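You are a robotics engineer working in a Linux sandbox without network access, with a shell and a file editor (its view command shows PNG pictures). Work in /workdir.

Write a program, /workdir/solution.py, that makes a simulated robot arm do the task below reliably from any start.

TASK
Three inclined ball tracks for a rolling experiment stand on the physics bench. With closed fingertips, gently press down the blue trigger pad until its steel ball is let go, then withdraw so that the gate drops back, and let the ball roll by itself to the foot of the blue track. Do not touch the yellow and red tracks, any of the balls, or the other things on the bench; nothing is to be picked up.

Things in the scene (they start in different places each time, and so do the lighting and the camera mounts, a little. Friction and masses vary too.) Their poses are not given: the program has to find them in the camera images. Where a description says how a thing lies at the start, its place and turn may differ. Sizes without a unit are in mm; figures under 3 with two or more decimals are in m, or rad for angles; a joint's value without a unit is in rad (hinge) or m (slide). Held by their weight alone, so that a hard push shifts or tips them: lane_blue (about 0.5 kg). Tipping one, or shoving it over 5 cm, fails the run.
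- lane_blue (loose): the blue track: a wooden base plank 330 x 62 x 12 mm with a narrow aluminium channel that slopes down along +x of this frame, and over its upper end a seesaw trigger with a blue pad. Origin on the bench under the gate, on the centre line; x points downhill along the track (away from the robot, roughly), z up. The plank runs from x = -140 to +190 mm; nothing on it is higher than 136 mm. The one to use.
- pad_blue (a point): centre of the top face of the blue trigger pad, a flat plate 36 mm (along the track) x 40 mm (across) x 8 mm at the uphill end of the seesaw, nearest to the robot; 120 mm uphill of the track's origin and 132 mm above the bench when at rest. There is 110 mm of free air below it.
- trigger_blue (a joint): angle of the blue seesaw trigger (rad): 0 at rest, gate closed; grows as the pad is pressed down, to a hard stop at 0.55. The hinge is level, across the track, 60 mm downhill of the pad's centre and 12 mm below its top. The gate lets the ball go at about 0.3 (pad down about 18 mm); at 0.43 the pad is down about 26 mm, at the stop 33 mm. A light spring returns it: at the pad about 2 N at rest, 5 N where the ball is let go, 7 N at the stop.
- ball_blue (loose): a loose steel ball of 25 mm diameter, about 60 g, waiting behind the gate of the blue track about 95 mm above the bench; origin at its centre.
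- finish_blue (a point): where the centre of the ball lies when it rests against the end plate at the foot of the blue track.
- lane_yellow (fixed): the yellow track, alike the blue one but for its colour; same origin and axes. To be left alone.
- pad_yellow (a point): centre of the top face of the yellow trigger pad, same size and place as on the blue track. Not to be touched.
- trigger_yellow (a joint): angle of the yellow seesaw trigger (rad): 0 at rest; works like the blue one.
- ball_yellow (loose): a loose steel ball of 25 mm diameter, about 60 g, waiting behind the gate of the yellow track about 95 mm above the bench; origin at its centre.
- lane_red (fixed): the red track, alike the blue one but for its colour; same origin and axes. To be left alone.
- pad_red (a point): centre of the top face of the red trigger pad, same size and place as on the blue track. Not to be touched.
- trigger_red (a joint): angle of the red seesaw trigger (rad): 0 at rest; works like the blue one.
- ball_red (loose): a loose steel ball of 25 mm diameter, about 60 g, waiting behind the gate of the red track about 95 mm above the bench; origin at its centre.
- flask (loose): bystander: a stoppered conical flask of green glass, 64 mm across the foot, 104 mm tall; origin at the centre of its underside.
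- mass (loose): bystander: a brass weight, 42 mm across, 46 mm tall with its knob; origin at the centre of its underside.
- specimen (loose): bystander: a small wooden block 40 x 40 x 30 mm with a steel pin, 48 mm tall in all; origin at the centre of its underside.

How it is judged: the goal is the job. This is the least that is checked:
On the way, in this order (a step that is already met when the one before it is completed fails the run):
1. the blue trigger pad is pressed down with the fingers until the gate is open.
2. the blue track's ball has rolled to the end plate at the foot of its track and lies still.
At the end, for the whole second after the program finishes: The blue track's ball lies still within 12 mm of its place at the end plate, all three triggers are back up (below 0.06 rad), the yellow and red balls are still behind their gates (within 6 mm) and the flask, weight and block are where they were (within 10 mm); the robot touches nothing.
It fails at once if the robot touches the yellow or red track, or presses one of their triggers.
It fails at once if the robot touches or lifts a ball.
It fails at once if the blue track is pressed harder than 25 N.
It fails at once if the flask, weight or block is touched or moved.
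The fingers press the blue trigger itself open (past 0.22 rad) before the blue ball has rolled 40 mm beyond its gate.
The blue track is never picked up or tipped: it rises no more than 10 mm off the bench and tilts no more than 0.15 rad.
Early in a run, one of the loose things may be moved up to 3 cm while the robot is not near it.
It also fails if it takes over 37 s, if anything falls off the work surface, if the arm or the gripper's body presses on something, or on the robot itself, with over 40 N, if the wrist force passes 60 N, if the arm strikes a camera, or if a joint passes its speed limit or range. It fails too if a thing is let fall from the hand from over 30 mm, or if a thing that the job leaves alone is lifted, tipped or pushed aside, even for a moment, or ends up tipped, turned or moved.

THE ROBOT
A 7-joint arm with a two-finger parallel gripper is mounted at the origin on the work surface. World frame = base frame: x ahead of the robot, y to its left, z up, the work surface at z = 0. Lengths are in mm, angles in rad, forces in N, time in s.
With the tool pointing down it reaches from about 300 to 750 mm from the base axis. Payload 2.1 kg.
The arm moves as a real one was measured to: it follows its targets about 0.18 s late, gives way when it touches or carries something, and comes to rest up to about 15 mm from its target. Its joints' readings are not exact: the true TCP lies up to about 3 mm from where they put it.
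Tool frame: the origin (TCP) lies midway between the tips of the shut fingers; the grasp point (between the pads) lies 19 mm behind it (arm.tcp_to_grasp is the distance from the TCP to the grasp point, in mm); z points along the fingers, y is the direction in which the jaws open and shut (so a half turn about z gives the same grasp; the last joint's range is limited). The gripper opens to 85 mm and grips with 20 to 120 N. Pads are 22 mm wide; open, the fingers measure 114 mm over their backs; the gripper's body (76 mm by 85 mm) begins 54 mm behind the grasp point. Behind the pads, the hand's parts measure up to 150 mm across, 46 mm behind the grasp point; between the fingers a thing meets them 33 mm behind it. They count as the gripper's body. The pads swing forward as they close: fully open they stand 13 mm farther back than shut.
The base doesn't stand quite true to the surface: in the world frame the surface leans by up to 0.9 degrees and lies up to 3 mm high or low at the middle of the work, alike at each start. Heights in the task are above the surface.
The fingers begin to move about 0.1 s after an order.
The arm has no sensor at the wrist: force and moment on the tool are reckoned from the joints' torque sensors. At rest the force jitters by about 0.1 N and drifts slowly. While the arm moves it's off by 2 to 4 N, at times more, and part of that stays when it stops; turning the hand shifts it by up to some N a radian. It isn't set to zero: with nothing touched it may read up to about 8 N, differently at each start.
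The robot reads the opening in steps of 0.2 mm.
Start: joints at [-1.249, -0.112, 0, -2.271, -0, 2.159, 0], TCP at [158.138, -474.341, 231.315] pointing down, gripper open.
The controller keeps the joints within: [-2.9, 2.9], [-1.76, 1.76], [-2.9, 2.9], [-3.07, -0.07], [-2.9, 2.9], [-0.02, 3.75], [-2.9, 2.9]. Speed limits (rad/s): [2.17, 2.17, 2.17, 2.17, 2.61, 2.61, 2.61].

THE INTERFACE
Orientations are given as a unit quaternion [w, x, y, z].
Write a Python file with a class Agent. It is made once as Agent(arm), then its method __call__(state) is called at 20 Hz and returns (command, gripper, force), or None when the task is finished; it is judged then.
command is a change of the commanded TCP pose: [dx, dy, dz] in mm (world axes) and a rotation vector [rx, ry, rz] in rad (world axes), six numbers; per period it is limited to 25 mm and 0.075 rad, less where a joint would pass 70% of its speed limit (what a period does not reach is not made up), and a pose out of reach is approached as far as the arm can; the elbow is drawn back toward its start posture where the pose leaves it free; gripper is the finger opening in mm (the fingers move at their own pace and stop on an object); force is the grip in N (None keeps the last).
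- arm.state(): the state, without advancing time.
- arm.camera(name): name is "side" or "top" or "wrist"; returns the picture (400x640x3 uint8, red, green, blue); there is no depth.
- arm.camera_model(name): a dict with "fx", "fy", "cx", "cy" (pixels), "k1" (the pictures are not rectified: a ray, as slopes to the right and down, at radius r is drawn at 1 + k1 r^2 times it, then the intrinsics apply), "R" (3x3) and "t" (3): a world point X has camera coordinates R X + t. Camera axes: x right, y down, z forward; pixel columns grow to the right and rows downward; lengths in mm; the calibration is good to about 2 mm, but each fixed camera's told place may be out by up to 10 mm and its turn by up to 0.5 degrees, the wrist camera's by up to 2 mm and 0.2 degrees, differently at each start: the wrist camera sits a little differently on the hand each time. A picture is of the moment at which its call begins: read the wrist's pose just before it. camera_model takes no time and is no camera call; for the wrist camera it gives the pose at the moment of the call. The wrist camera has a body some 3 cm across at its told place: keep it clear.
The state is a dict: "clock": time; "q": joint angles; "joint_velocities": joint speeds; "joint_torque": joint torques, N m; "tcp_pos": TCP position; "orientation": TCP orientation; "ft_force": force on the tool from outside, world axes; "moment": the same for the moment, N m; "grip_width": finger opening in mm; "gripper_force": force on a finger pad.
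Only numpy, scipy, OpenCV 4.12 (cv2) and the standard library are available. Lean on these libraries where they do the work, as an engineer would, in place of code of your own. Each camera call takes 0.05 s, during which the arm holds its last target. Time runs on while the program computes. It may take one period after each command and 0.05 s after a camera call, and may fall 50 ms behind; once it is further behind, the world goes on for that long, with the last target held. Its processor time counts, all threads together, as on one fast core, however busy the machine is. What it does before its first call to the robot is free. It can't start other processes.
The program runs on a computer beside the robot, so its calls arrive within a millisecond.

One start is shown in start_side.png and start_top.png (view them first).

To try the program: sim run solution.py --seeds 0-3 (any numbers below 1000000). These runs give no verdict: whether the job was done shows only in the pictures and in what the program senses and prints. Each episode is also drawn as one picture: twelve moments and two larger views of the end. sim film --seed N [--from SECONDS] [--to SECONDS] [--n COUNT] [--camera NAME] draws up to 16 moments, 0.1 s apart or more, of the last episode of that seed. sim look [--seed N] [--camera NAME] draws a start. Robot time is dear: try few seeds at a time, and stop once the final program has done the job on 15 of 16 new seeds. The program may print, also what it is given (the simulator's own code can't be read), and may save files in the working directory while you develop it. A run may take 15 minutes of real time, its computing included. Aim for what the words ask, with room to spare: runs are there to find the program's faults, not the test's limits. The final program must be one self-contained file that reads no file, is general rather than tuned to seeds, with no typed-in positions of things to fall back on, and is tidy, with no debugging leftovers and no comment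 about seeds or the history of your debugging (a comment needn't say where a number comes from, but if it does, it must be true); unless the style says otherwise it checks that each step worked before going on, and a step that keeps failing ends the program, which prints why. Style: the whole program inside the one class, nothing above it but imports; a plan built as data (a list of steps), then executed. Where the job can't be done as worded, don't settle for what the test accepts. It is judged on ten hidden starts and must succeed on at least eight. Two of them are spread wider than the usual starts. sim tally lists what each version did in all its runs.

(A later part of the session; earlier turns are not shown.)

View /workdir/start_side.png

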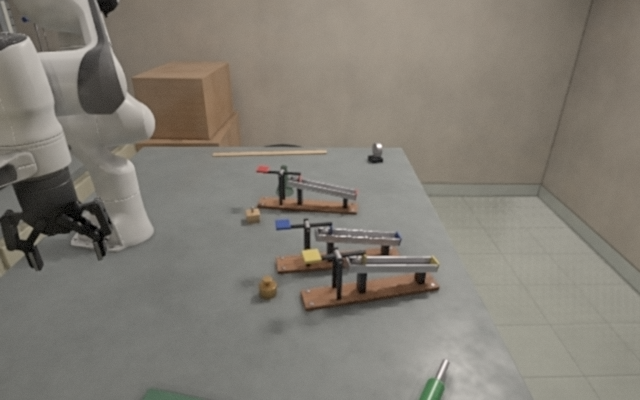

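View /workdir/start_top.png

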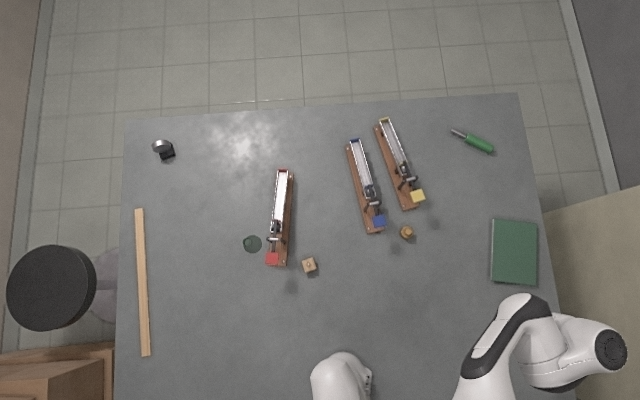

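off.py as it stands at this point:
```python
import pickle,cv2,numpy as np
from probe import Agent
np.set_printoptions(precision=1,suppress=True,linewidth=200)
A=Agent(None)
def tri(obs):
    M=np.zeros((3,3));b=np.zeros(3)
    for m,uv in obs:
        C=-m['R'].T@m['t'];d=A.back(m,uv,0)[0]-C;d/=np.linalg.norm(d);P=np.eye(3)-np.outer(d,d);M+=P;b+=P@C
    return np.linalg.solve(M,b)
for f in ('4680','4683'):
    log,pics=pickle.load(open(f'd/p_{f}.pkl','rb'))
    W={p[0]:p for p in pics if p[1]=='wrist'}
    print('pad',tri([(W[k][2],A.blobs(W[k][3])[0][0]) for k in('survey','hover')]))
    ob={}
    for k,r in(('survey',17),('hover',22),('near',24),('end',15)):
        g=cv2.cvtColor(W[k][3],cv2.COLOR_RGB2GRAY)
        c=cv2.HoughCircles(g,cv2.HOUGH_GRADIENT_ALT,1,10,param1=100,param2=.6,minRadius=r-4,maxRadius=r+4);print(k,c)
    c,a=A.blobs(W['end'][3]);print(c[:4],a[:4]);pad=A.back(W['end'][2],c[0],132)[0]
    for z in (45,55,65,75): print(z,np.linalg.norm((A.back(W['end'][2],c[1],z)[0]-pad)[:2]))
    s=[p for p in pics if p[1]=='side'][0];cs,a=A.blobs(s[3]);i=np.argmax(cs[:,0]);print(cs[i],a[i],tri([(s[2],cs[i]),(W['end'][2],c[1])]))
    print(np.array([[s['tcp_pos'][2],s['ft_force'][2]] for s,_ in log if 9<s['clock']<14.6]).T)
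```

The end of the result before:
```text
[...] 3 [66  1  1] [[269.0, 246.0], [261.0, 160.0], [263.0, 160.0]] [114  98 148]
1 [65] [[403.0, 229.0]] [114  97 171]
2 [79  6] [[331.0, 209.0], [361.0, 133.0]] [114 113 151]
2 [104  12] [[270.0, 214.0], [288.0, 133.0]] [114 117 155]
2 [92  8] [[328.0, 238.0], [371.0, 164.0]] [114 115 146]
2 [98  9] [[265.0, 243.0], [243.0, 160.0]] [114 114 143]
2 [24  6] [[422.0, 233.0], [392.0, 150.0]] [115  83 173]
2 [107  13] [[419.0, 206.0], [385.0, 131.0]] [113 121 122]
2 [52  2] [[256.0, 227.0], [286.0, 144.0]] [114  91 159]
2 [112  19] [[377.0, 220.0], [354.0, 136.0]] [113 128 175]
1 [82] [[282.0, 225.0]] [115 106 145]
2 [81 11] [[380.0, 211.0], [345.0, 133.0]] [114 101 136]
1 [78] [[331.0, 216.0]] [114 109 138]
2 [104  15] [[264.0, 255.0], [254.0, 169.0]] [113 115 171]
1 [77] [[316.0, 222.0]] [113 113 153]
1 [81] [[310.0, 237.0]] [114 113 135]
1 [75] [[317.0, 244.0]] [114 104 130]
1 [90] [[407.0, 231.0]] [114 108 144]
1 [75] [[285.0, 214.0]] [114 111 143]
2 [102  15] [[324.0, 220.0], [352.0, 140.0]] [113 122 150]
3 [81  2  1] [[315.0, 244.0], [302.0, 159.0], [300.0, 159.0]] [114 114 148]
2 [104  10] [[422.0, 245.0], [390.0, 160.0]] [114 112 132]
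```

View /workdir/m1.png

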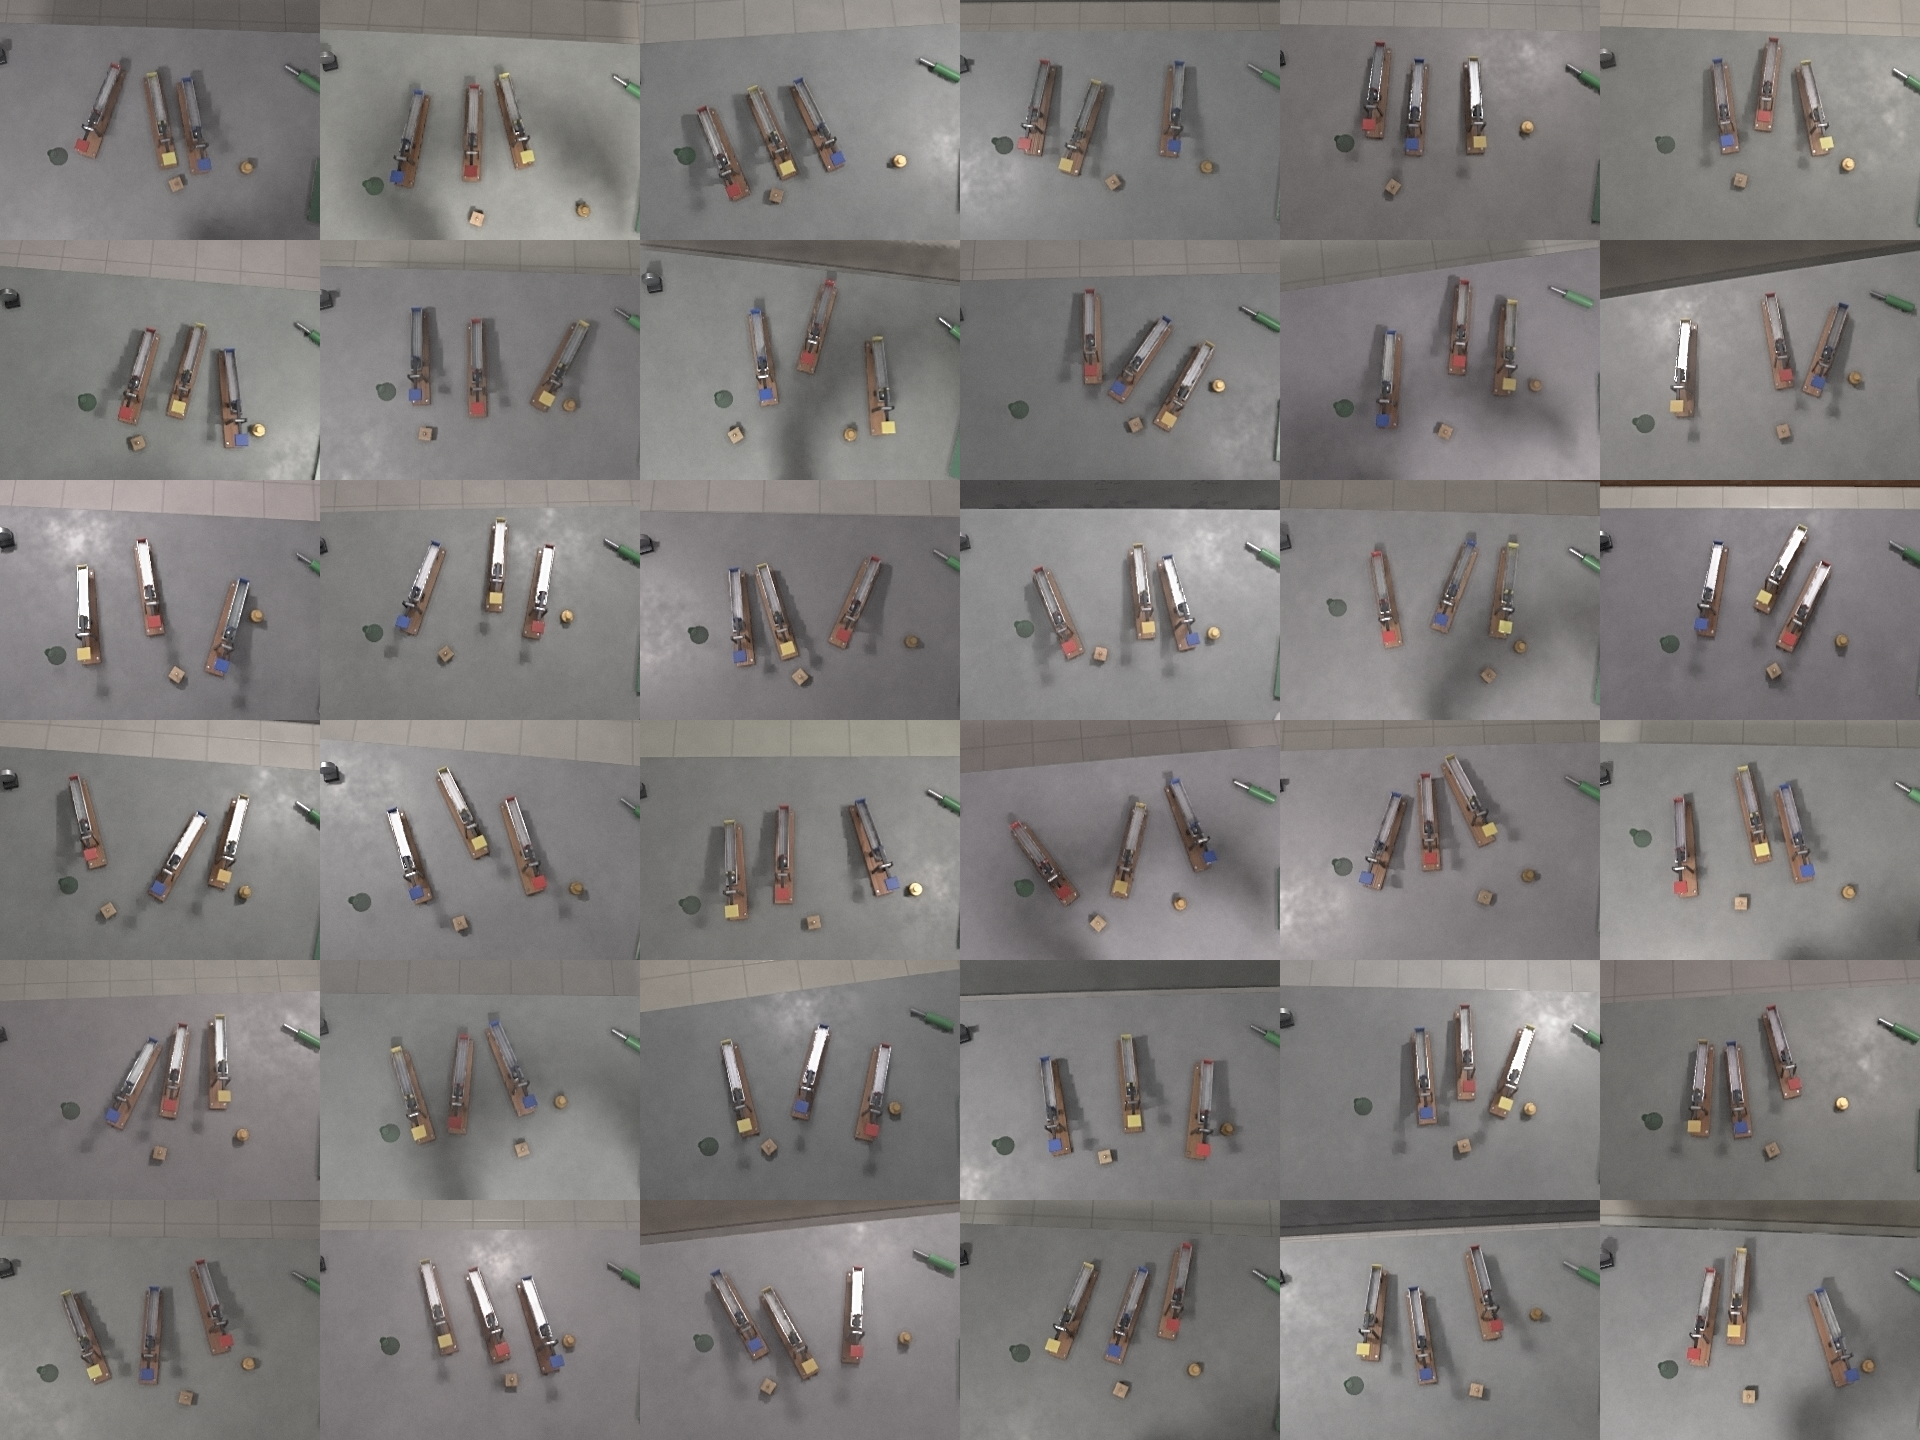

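```bash
cd /workdir; cat > solution.py <<'E'
import cv2
import numpy as np
from scipy.ndimage import map_coordinates
from scipy.spatial.transform import Rotation


class Agent:
    """Presses the blue trigger with shut fingertips and watches its ball roll to the foot.

    The hand points down, turned so that the wrist camera sees the track from the side.
    Each step of the plan is a generator that yields one pose change per period and raises
    StepFailed if its check fails. Units: mm, rad, N, s.
    """

    class StepFailed(Exception):
        """A step did not have the intended result."""

    # The track. Points on it are (distance downhill of the pad's centre, height).
    PAD_HEIGHT = 132.0
    PAD_AREA = 36.0 * 40.0
    END_PLATE = (305.0, 63.0)
    BALL_AT_GATE = (108.0, 95.0)
    BALL_AT_FOOT = (293.0, 60.0)
    BALL_RADIUS = 12.5

    # Places of the TCP, given in the same way.
    SURVEY = (120.0, 245.0)
    HOVER = (0.0, 190.0)
    READY = (-5.0, 156.0)
    REACH = 680.0

    # Motion and pressing.
    PERIOD = 0.05
    TRAVEL_SPEED = 220.0
    TURN_SPEED = 0.6
    PRESS_SPEED = 14.0
    GRIP_FORCE = 40.0
    HEIGHT_DOUBT = 11.0
    TOUCH_FORCE = 1.2
    FORCE_LIMIT = 11.0
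    PRESS_DEPTH = 23.0
    DEPTH_LIMIT = 35.0

    # Vision.
    MIN_BLUENESS = 8.0
    MIN_ROUNDNESS = 0.45

    MAX_TRIES = 3
    TIME_LIMIT = 35.0
    RETREAT_TIME = 2.0

    def __init__(self, arm):
        self.arm = arm
        self.state = None
        self.pad = None
        self.downhill = None
        self.touch_height = None
        self.free_force = None
        self.pressed = False
        cv2.setNumThreads(1)
        # Name, action, its arguments, and the step to go back to if it fails.
        plan = [
            ("find track", self._locate_track, ("top",), "find track"),
            ("go over track", self._go_to, (self.SURVEY, 15.0), "go over track"),
            ("measure track", self._locate_track, ("wrist",), "find track"),
            ("go over pad", self._go_to, (self.HOVER, 8.0), "go over pad"),
            ("measure pad", self._measure_pad, (), "go over track"),
            ("check fingers", self._check_fingers, (), "check fingers"),
            ("line up", self._go_to, (self.READY, 2.5), "go over pad"),
            ("touch pad", self._touch_pad, (), "go over pad"),
            ("press pad", self._press_pad, (), "go over pad"),
            ("withdraw", self._withdraw, (), "withdraw"),
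            ("go to watch", self._go_to, (self.SURVEY, 15.0), "go to watch"),
            ("check gate", self._check_gate, (), "check gate"),
            ("check ball", self._check_ball, (), "go over pad"),
        ]
        self.commands = self._execute(plan)

    def __call__(self, state):
        self.state = state
        command = next(self.commands, None)
        return None if command is None else (command, 0.0, self.GRIP_FORCE)

    def _execute(self, plan):
        names = [step[0] for step in plan]
        failures = dict.fromkeys(names, 0)
        index = 0
        while index < len(plan):
            name, action, arguments, fallback = plan[index]
            try:
                for command in action(*arguments):
                    if self._out_of_time():
                        raise self.StepFailed("out of time")
                    yield command
                index += 1
            except self.StepFailed as reason:
                print(f"Step '{name}' failed: {reason}.")
                failures[name] += 1
                yield from self._rise()
                if failures[name] >= self.MAX_TRIES or self._out_of_time():
                    print(f"Giving up at step '{name}'.")
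                    return
                index = names.index(fallback)
        print("Done: the gate is shut and the ball lies at the foot of the blue track.")

    def _out_of_time(self):
        return self.state["clock"] > self.TIME_LIMIT - self.RETREAT_TIME

    # Steps

    def _locate_track(self, camera):
        """Take the track's place from its blue pad and its heading from its blue end plate."""
        yield from self._wait(0.1)
        view = self._look(camera)
        if camera == "top":
            places = self._fan(np.zeros(3), np.arange(250, 800, 8), 1.2, self.PAD_HEIGHT)
        else:
            places = self._square(self.pad, 70, 4)
        pad = self._find_pad(view, places)
        length, height = self.END_PLATE
        places = self._fan(pad, length + np.arange(-12, 13, 2), 1.2, height)
        plate, _ = self._find_blue(view, places, 6.0, "end plate")
        along = (plate - pad) * [1, 1, 0]
        self.pad, self.downhill = pad, along / np.linalg.norm(along)

    def _go_to(self, place, tolerance):
        """Move the TCP to a place over the track, then take out the arm's resting error."""
        goal = self._track_point(place)
        goal[:2] *= min(1.0, self.REACH / np.linalg.norm(goal[:2]))
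        tool_y, tool_z = -self.downhill, np.array([0.0, 0.0, -1.0])
        attitude = Rotation.from_matrix(np.c_[np.cross(tool_y, tool_z), tool_y, tool_z])
        for _ in range(4):
            yield from self._glide(self._pose_error(goal, attitude))
            shift, turn = np.linalg.norm(self._pose_error(goal, attitude).reshape(2, 3), axis=1)
            if shift < tolerance and turn < 0.08:
                return
        raise self.StepFailed(f"the hand stays {shift:.1f} mm and {turn:.2f} rad off its goal")

    def _measure_pad(self):
        """Refine the pad's place from close by, provided that the track has not been moved."""
        yield from self._wait(0.1)
        pad = self._find_pad(self._look("wrist"), self._square(self.pad, 50, 4))
        moved = np.linalg.norm(pad - self.pad)
        self.pad = pad
        if moved > 10.0:
            raise self.StepFailed(f"the pad is {moved:.0f} mm from where it was seen before")

    def _check_fingers(self):
        yield from self._wait(0.1)
        if self.state["grip_width"] > 2.0:
            raise self.StepFailed("the fingers are not shut")

    def _touch_pad(self):
        """Descend until the spring's preload shows as a step in the drifting force reading."""
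        forces, heights = [], []
        while self._height() > self.PAD_HEIGHT - self.HEIGHT_DOUBT:
            forces.append(self.state["ft_force"][2])
            heights.append(self._height())
            if forces[-1] - forces[0] > self.FORCE_LIMIT:
                raise self.StepFailed("something stiff is in the way")
            if len(forces) >= 12 and self._height() < self.PAD_HEIGHT + self.HEIGHT_DOUBT:
                free_force = np.median(forces[-12:-4])
                if min(forces[-3:]) - free_force > self.TOUCH_FORCE:
                    self.touch_height, self.free_force = heights[-3], free_force
                    return
            yield self._descent()
        raise self.StepFailed("the pad was not felt")

    def _press_pad(self):
        """Press until the gate is well open and the ball is seen to have left it."""
        depth = self.PRESS_DEPTH
        while depth <= self.DEPTH_LIMIT:
            while self.touch_height - self._height() < depth and self._load() < self.FORCE_LIMIT:
                yield self._descent()
            yield from self._wait(0.5)
            if self._find_ball(self._look("wrist"), self.BALL_AT_GATE) is None:
                return
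            depth += 4.0
        raise self.StepFailed("the ball is still behind the gate")

    def _withdraw(self):
        yield from self._rise()
        if self._height() < self.READY[1]:
            raise self.StepFailed("the fingers did not come clear of the pad")

    def _check_gate(self):
        """The pad appears at its old place only if the seesaw has swung back."""
        yield from self._wait(0.3)
        pad = self._find_pad(self._look("wrist"), self._square(self.pad, 50, 4))
        moved = np.linalg.norm(pad - self.pad)
        if moved > 8.0:
            raise self.StepFailed(f"the pad appears {moved:.0f} mm from its place of rest")

    def _check_ball(self):
        """Wait until three pictures in a row show the ball at one spot by the end plate."""
        sightings = []
        for _ in range(12):
            ball = self._find_ball(self._look("wrist"), self.BALL_AT_FOOT)
            sightings = [] if ball is None else sightings[-2:] + [ball]
            if len(sightings) == 3 and np.ptp(sightings, axis=0).max() < 1.5:
                return
            yield from self._wait(0.3)
        raise self.StepFailed("the ball is not seen at rest at the end plate")

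    # Motion

    def _height(self):
        return self.state["tcp_pos"][2]

    def _load(self):
        return self.state["ft_force"][2] - self.free_force

    def _track_point(self, place):
        distance, height = place
        return np.r_[(self.pad + distance * self.downhill)[:2], height]

    def _pose_error(self, goal, attitude):
        present = Rotation.from_quat(np.roll(self.state["orientation"], -1))
        return np.r_[goal - self.state["tcp_pos"], (attitude * present.inv()).as_rotvec()]

    def _wait(self, seconds):
        for _ in range(round(seconds / self.PERIOD)):
            yield np.zeros(6)

    def _glide(self, change):
        """Spread a pose change over a smooth speed profile and let the arm catch up."""
        shift, turn = np.linalg.norm(change.reshape(2, 3), axis=1)
        seconds = 0.4 + max(shift / self.TRAVEL_SPEED, turn / self.TURN_SPEED)
        phase = np.linspace(0, 1, round(seconds / self.PERIOD) + 1)
        for share in np.diff(phase**2 * (3 - 2 * phase)):
            yield share * change
        yield from self._wait(0.5)

    def _descent(self):
        """One period of slow downward motion, steered to stay over the pad."""
        drift = (self._track_point(self.READY) - self.state["tcp_pos"])[:2]
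        return np.r_[0.03 * drift, -self.PRESS_SPEED * self.PERIOD, 0, 0, 0]

    def _rise(self):
        """Lift the fingers straight up until they are above the tracks."""
        for _ in range(round(self.RETREAT_TIME / self.PERIOD)):
            if self._height() >= self.READY[1]:
                break
            yield np.array([0, 0, 2.5, 0, 0, 0])
        yield from self._wait(0.3)

    # Vision

    def _look(self, camera):
        model = self.arm.camera_model(camera)
        return model, self.arm.camera(camera)

    @staticmethod
    def _square(centre, half_width, spacing):
        """A level grid of points about a centre."""
        ticks = np.arange(-half_width, half_width + spacing / 2, spacing)
        return centre + np.stack(np.meshgrid(ticks, ticks, 0.0), axis=-1).reshape(-1, 3)

    @staticmethod
    def _fan(centre, radii, half_angle, height):
        """Points on level arcs that open away from the robot."""
        radius, angle = np.meshgrid(radii, np.linspace(-half_angle, half_angle, 200))
        x, y = centre[0] + radius * np.cos(angle), centre[1] + radius * np.sin(angle)
        return np.c_[x.ravel(), y.ravel(), np.full(x.size, height)]

    @staticmethod
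    def _lens(model):
        matrix = [[model["fx"], 0, model["cx"]], [0, model["fy"], model["cy"]], [0, 0, 1]]
        return np.array(matrix), np.array([model["k1"], 0, 0, 0])

    def _project(self, model, points):
        turn, _ = cv2.Rodrigues(model["R"])
        pixels, _ = cv2.projectPoints(points, turn, model["t"], *self._lens(model))
        return pixels.reshape(-1, 2)

    def _unproject(self, model, pixels, height):
        """Where the rays through the pixels meet the level plane at this height."""
        slopes = cv2.undistortPoints(pixels.astype(float), *self._lens(model)).reshape(-1, 2)
        rays = np.c_[slopes, np.ones(len(slopes))] @ model["R"]
        eye = -model["t"] @ model["R"]
        return eye + rays * (height - eye[2]) / rays[:, 2:]

    @staticmethod
    def _pixels_per_mm(model, point):
        return model["fx"] / (model["R"] @ point + model["t"])[2]

    def _find_blue(self, view, places, size, what):
        """Centre and area of the bluest patch of about this size at any of the level places."""
        model, picture = view
        typical = np.median(picture[::8, ::8], axis=(0, 1))
        red, green, blue = cv2.split(picture * np.float32(typical.mean() / typical))
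        blueness = blue - np.maximum(red, green)
        width = max(2, round(size * self._pixels_per_mm(model, places.mean(axis=0))))
        pixels = self._project(model, places)
        scores = map_coordinates(cv2.blur(blueness, (width, width)), pixels.T[::-1], order=1)
        if scores.max() < self.MIN_BLUENESS:
            raise self.StepFailed(f"the blue {what} is not in sight")
        mask = np.uint8(blueness > 0.5 * scores.max())
        outlines, _ = cv2.findContours(mask, cv2.RETR_EXTERNAL, cv2.CHAIN_APPROX_NONE)
        peak = tuple(pixels[scores.argmax()])
        outline = max(outlines, key=lambda each: cv2.pointPolygonTest(each, peak, True))
        height = places[0, 2]
        rim = self._unproject(model, outline, height)
        centre, sides, _ = cv2.minAreaRect(np.float32(rim[:, :2]))
        return np.r_[centre, height], np.prod(sides)

    def _find_pad(self, view, places):
        pad, area = self._find_blue(view, places, 28.0, "pad")
        if not 0.5 < area / self.PAD_AREA < 1.7:
            raise self.StepFailed(f"the blue patch of {area:.0f} mm2 is not the size of the pad")
        return pad

    def _find_ball(self, view, place):
        """The ball's centre if a round outline of its size shows near this place, else None."""
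        model, picture = view
        expected = self._track_point(place)
        centres = self._square(expected, 10, 1)
        angles = np.linspace(0, 2 * np.pi, 40, endpoint=False)
        outward = np.c_[np.cos(angles), np.sin(angles)]
        radius = self.BALL_RADIUS * self._pixels_per_mm(model, expected)
        rims = self._project(model, centres)[:, None] + radius * outward
        grey = cv2.GaussianBlur(np.float32(cv2.cvtColor(picture, cv2.COLOR_RGB2GRAY)), (0, 0), 0.8)
        down, right = (map_coordinates(slope, [rims[..., 1], rims[..., 0]], order=1)
                       for slope in np.gradient(grey))
        # Edges along the rim count +1, edges across it -1, and plain ground nothing.
        radial = right * outward[:, 0] + down * outward[:, 1]
        strength = right**2 + down**2
        roundness = np.mean((2 * radial**2 - strength) / (strength + 4.0), axis=1)
        return centres[roundness.argmax()] if roundness.max() > self.MIN_ROUNDNESS else None
E
cat > off.py <<'E'
import pickle,cv2,numpy as np,time
np.set_printoptions(precision=1,suppress=True,linewidth=200)
src=open('solution.py').read().replace("        return centres[roundness","        self.dbg=(round(float(roundness.max()),2),centres[roundness.argmax()]-expected)\n        return centres[roundness")
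exec(src)
A=Agent(None)
def loc(m,im,c):
    A._look=lambda c:(m,im); list(A._locate_track(c))
def rel(v): return np.array([v@A.downhill,v@np.cross([0,0,1],A.downhill)])
for f in ('4680','4683'):
    log,pics=pickle.load(open(f'd/p_{f}.pkl','rb'))
    t=time.time();loc(*pics[0][2:4],'top');print(A.pad,A.downhill*100,time.time()-t)
    t=time.time();loc(*pics[1][2:4],'wrist');print(A.pad,A.downhill*100,time.time()-t)
    A._look=lambda c:pics[2][2:4];list(A._measure_pad());print(A.pad)
    for i in(1,2,-1):print(A._find_blue(pics[i][2:4],A._square(A.pad,50,4),28,''))
    for tag,n,m,im,st in pics:
        if n!='wrist':continue
        t=time.time();A._find_ball((m,im),A.BALL_AT_GATE);g=A.dbg;t=time.time()-t;A._find_ball((m,im),A.BALL_AT_FOOT)
        print(tag,round(st['tcp_pos'][2]),g[0],rel(g[1]),A.dbg[0],rel(A.dbg[1]),round(t,3))
m=pics[0][2];I=[]
for i in range(14,50):
    im=cv2.imread(f'pics/look_{i}.png')
    try: loc(m,im[...,::-1].copy(),'top')
    except Exception as e: print(i,e)
    for p in A._project(m,np.array([A.pad,A._track_point(A.END_PLATE)])): cv2.circle(im,tuple(int(x) for x in p),10,(0,255,0),1)
    I.append(im[70:310,170:490])
cv2.imwrite('m1.png',np.vstack([np.hstack(I[i:i+6]) for i in range(0,36,6)]))
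E
python3 off.py
```

View /workdir/m1.png

```text
[467.5 -85.  132. ] [ 97.  -24.3  -0. ] 0.014717340469360352
[459.6 -89.  132. ] [ 97.1 -24.   -0. ] 0.009096145629882812
[461.1 -87.1 132. ]
(array([459.6, -89. , 132. ]), np.float64(1479.948746781578))
(array([461.1, -87.1, 132. ]), np.float64(1445.765931304195))
(array([463.2, -90. , 132. ]), np.float64(1478.2185819753358))
survey 238 0.46 [-3.4 -2.9] 0.34 [4.1 4.1] 0.003
hover 177 0.42 [-6.5  1.5] 0.0 [ -7.3 -12.1] 0.002
near 150 0.52 [-4.4  5.1] 0.0 [ -7.3 -12.1] 0.002
press 150 0.52 [-5.3  4.9] 0.0 [ -7.3 -12.1] 0.002
press 150 0.51 [-5.3  4.9] 0.0 [ -7.3 -12.1] 0.002
press 150 0.5 [-5.3  4.9] 0.0 [ -7.3 -12.1] 0.002
press 148 0.49 [-5.3  4.9] 0.0 [ -7.3 -12.1] 0.002
press 144 0.5 [-4.4  5.1] 0.0 [ -7.3 -12.1] 0.002
press 141 0.57 [-4.4  5.1] 0.0 [ -7.3 -12.1] 0.002
press 137 0.53 [-4.1  4.1] 0.0 [ -7.3 -12.1] 0.002
press 133 0.57 [-4.4  5.1] 0.0 [ -7.3 -12.1] 0.002
press 132 0.5 [-5.1  3.9] 0.0 [ -7.3 -12.1] 0.002
press 129 0.57 [-4.1  4.1] 0.0 [ -7.3 -12.1] 0.002
press 126 0.51 [1.5 2.4] 0.0 [ -7.3 -12.1] 0.002
press 123 0.54 [1.5 2.4] 0.0 [ -7.3 -12.1] 0.002
press 120 0.5 [4.4 3.1] 0.0 [ -7.3 -12.1] 0.002
press 117 0.6 [8.7 2.2] 0.0 [ -7.3 -12.1] 0.002
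press 114 0.37 [-5.3  4.9] 0.0 [ -7.3 -12.1] 0.002
press 111 0.37 [-2.9  3.4] 0.0 [ -7.3 -12.1] 0.002
press 108 0.38 [-6.8  2.4] 0.0 [ -7.3 -12.1] 0.002
hold 106 0.38 [-6.8  2.4] 0.0 [ -7.3 -12.1] 0.002
hold 104 0.37 [-6.5  1.5] 0.0 [ -7.3 -12.1] 0.002
hold 104 0.35 [-6.5  1.5] 0.0 [ -7.3 -12.1] 0.002
hold 104 0.36 [-6.5  1.5] 0.0 [ -7.3 -12.1] 0.002
hold 104 0.37 [-6.5  1.5] 0.0 [ -7.3 -12.1] 0.002
up 159 0.42 [-1.2  4.9] 0.0 [ -7.3 -12.1] 0.002
end 245 0.39 [ 5.6 -5.8] 0.67 [ 4.4 -5.1] 0.002
[468.   11.1 132. ] [ 93.  -36.7  -0. ] 0.01311945915222168
[471.8  -6.8 132. ] [ 93.  -36.7  -0. ] 0.009115457534790039
[472.9  -5.  132. ]
(array([471.9,  -6.8, 132. ]), np.float64(1476.0270772646181))
(array([472.9,  -5. , 132. ]), np.float64(1450.859305123231))
(array([474. ,  -6.3, 132. ]), np.float64(1489.4924119158532))
survey 238 0.41 [-0.5  4.1] 0.36 [-10.4  -0.9] 0.003
hover 177 0.42 [-6.3  5. ] 0.0 [ -5.6 -13. ] 0.002
near 150 0.45 [-4.4  5.8] 0.0 [ -5.6 -13. ] 0.002
press 150 0.46 [-7.2  4.7] 0.0 [ -5.6 -13. ] 0.002
press 150 0.42 [-4.4  5.8] 0.0 [ -5.6 -13. ] 0.002
press 150 0.42 [-1.7  1.5] 0.0 [ -5.6 -13. ] 0.002
press 148 0.42 [-4.4  5.8] 0.0 [ -5.6 -13. ] 0.002
press 144 0.48 [-6.3  5. ] 0.0 [ -5.6 -13. ] 0.002
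press 140 0.43 [-4.4  5.8] 0.0 [ -5.6 -13. ] 0.002
press 137 0.43 [-2.   2.4] 0.0 [ -5.6 -13. ] 0.002
press 133 0.45 [-3.1  5.2] 0.0 [ -5.6 -13. ] 0.002
press 132 0.45 [-2.   2.4] 0.0 [ -5.6 -13. ] 0.002
press 129 0.52 [-1.1  2.8] 0.0 [ -5.6 -13. ] 0.002
press 126 0.56 [1.1 2.6] 0.0 [ -5.6 -13. ] 0.002
press 123 0.52 [3.4 2.4] 0.0 [ -5.6 -13. ] 0.002
press 120 0.45 [6.5 2.6] 0.0 [ -5.6 -13. ] 0.002
press 117 0.3 [8.2 6.5] 0.0 [ -5.6 -13. ] 0.002
press 114 0.28 [3.2 5.6] 0.0 [ -5.6 -13. ] 0.002
press 111 0.29 [4.1 5.9] 0.0 [ -5.6 -13. ] 0.002
press 108 0.3 [-6.1  1.9] 0.0 [ -5.6 -13. ] 0.002
hold 106 0.33 [-7.2  4.7] 0.0 [ -5.6 -13. ] 0.002
hold 104 0.29 [-6.3  5. ] 0.0 [ -5.6 -13. ] 0.002
hold 104 0.29 [-7.   1.5] 0.0 [ -5.6 -13. ] 0.002
hold 104 0.32 [-7.   1.5] 0.0 [ -5.6 -13. ] 0.002
hold 104 0.33 [-7.2  4.7] 0.0 [ -5.6 -13. ] 0.002
up 159 0.38 [-4.4  5.8] 0.0 [ -5.6 -13. ] 0.002
end 246 0.45 [9.3 3.7] 0.75 [-0.2 -2.2] 0.002
```

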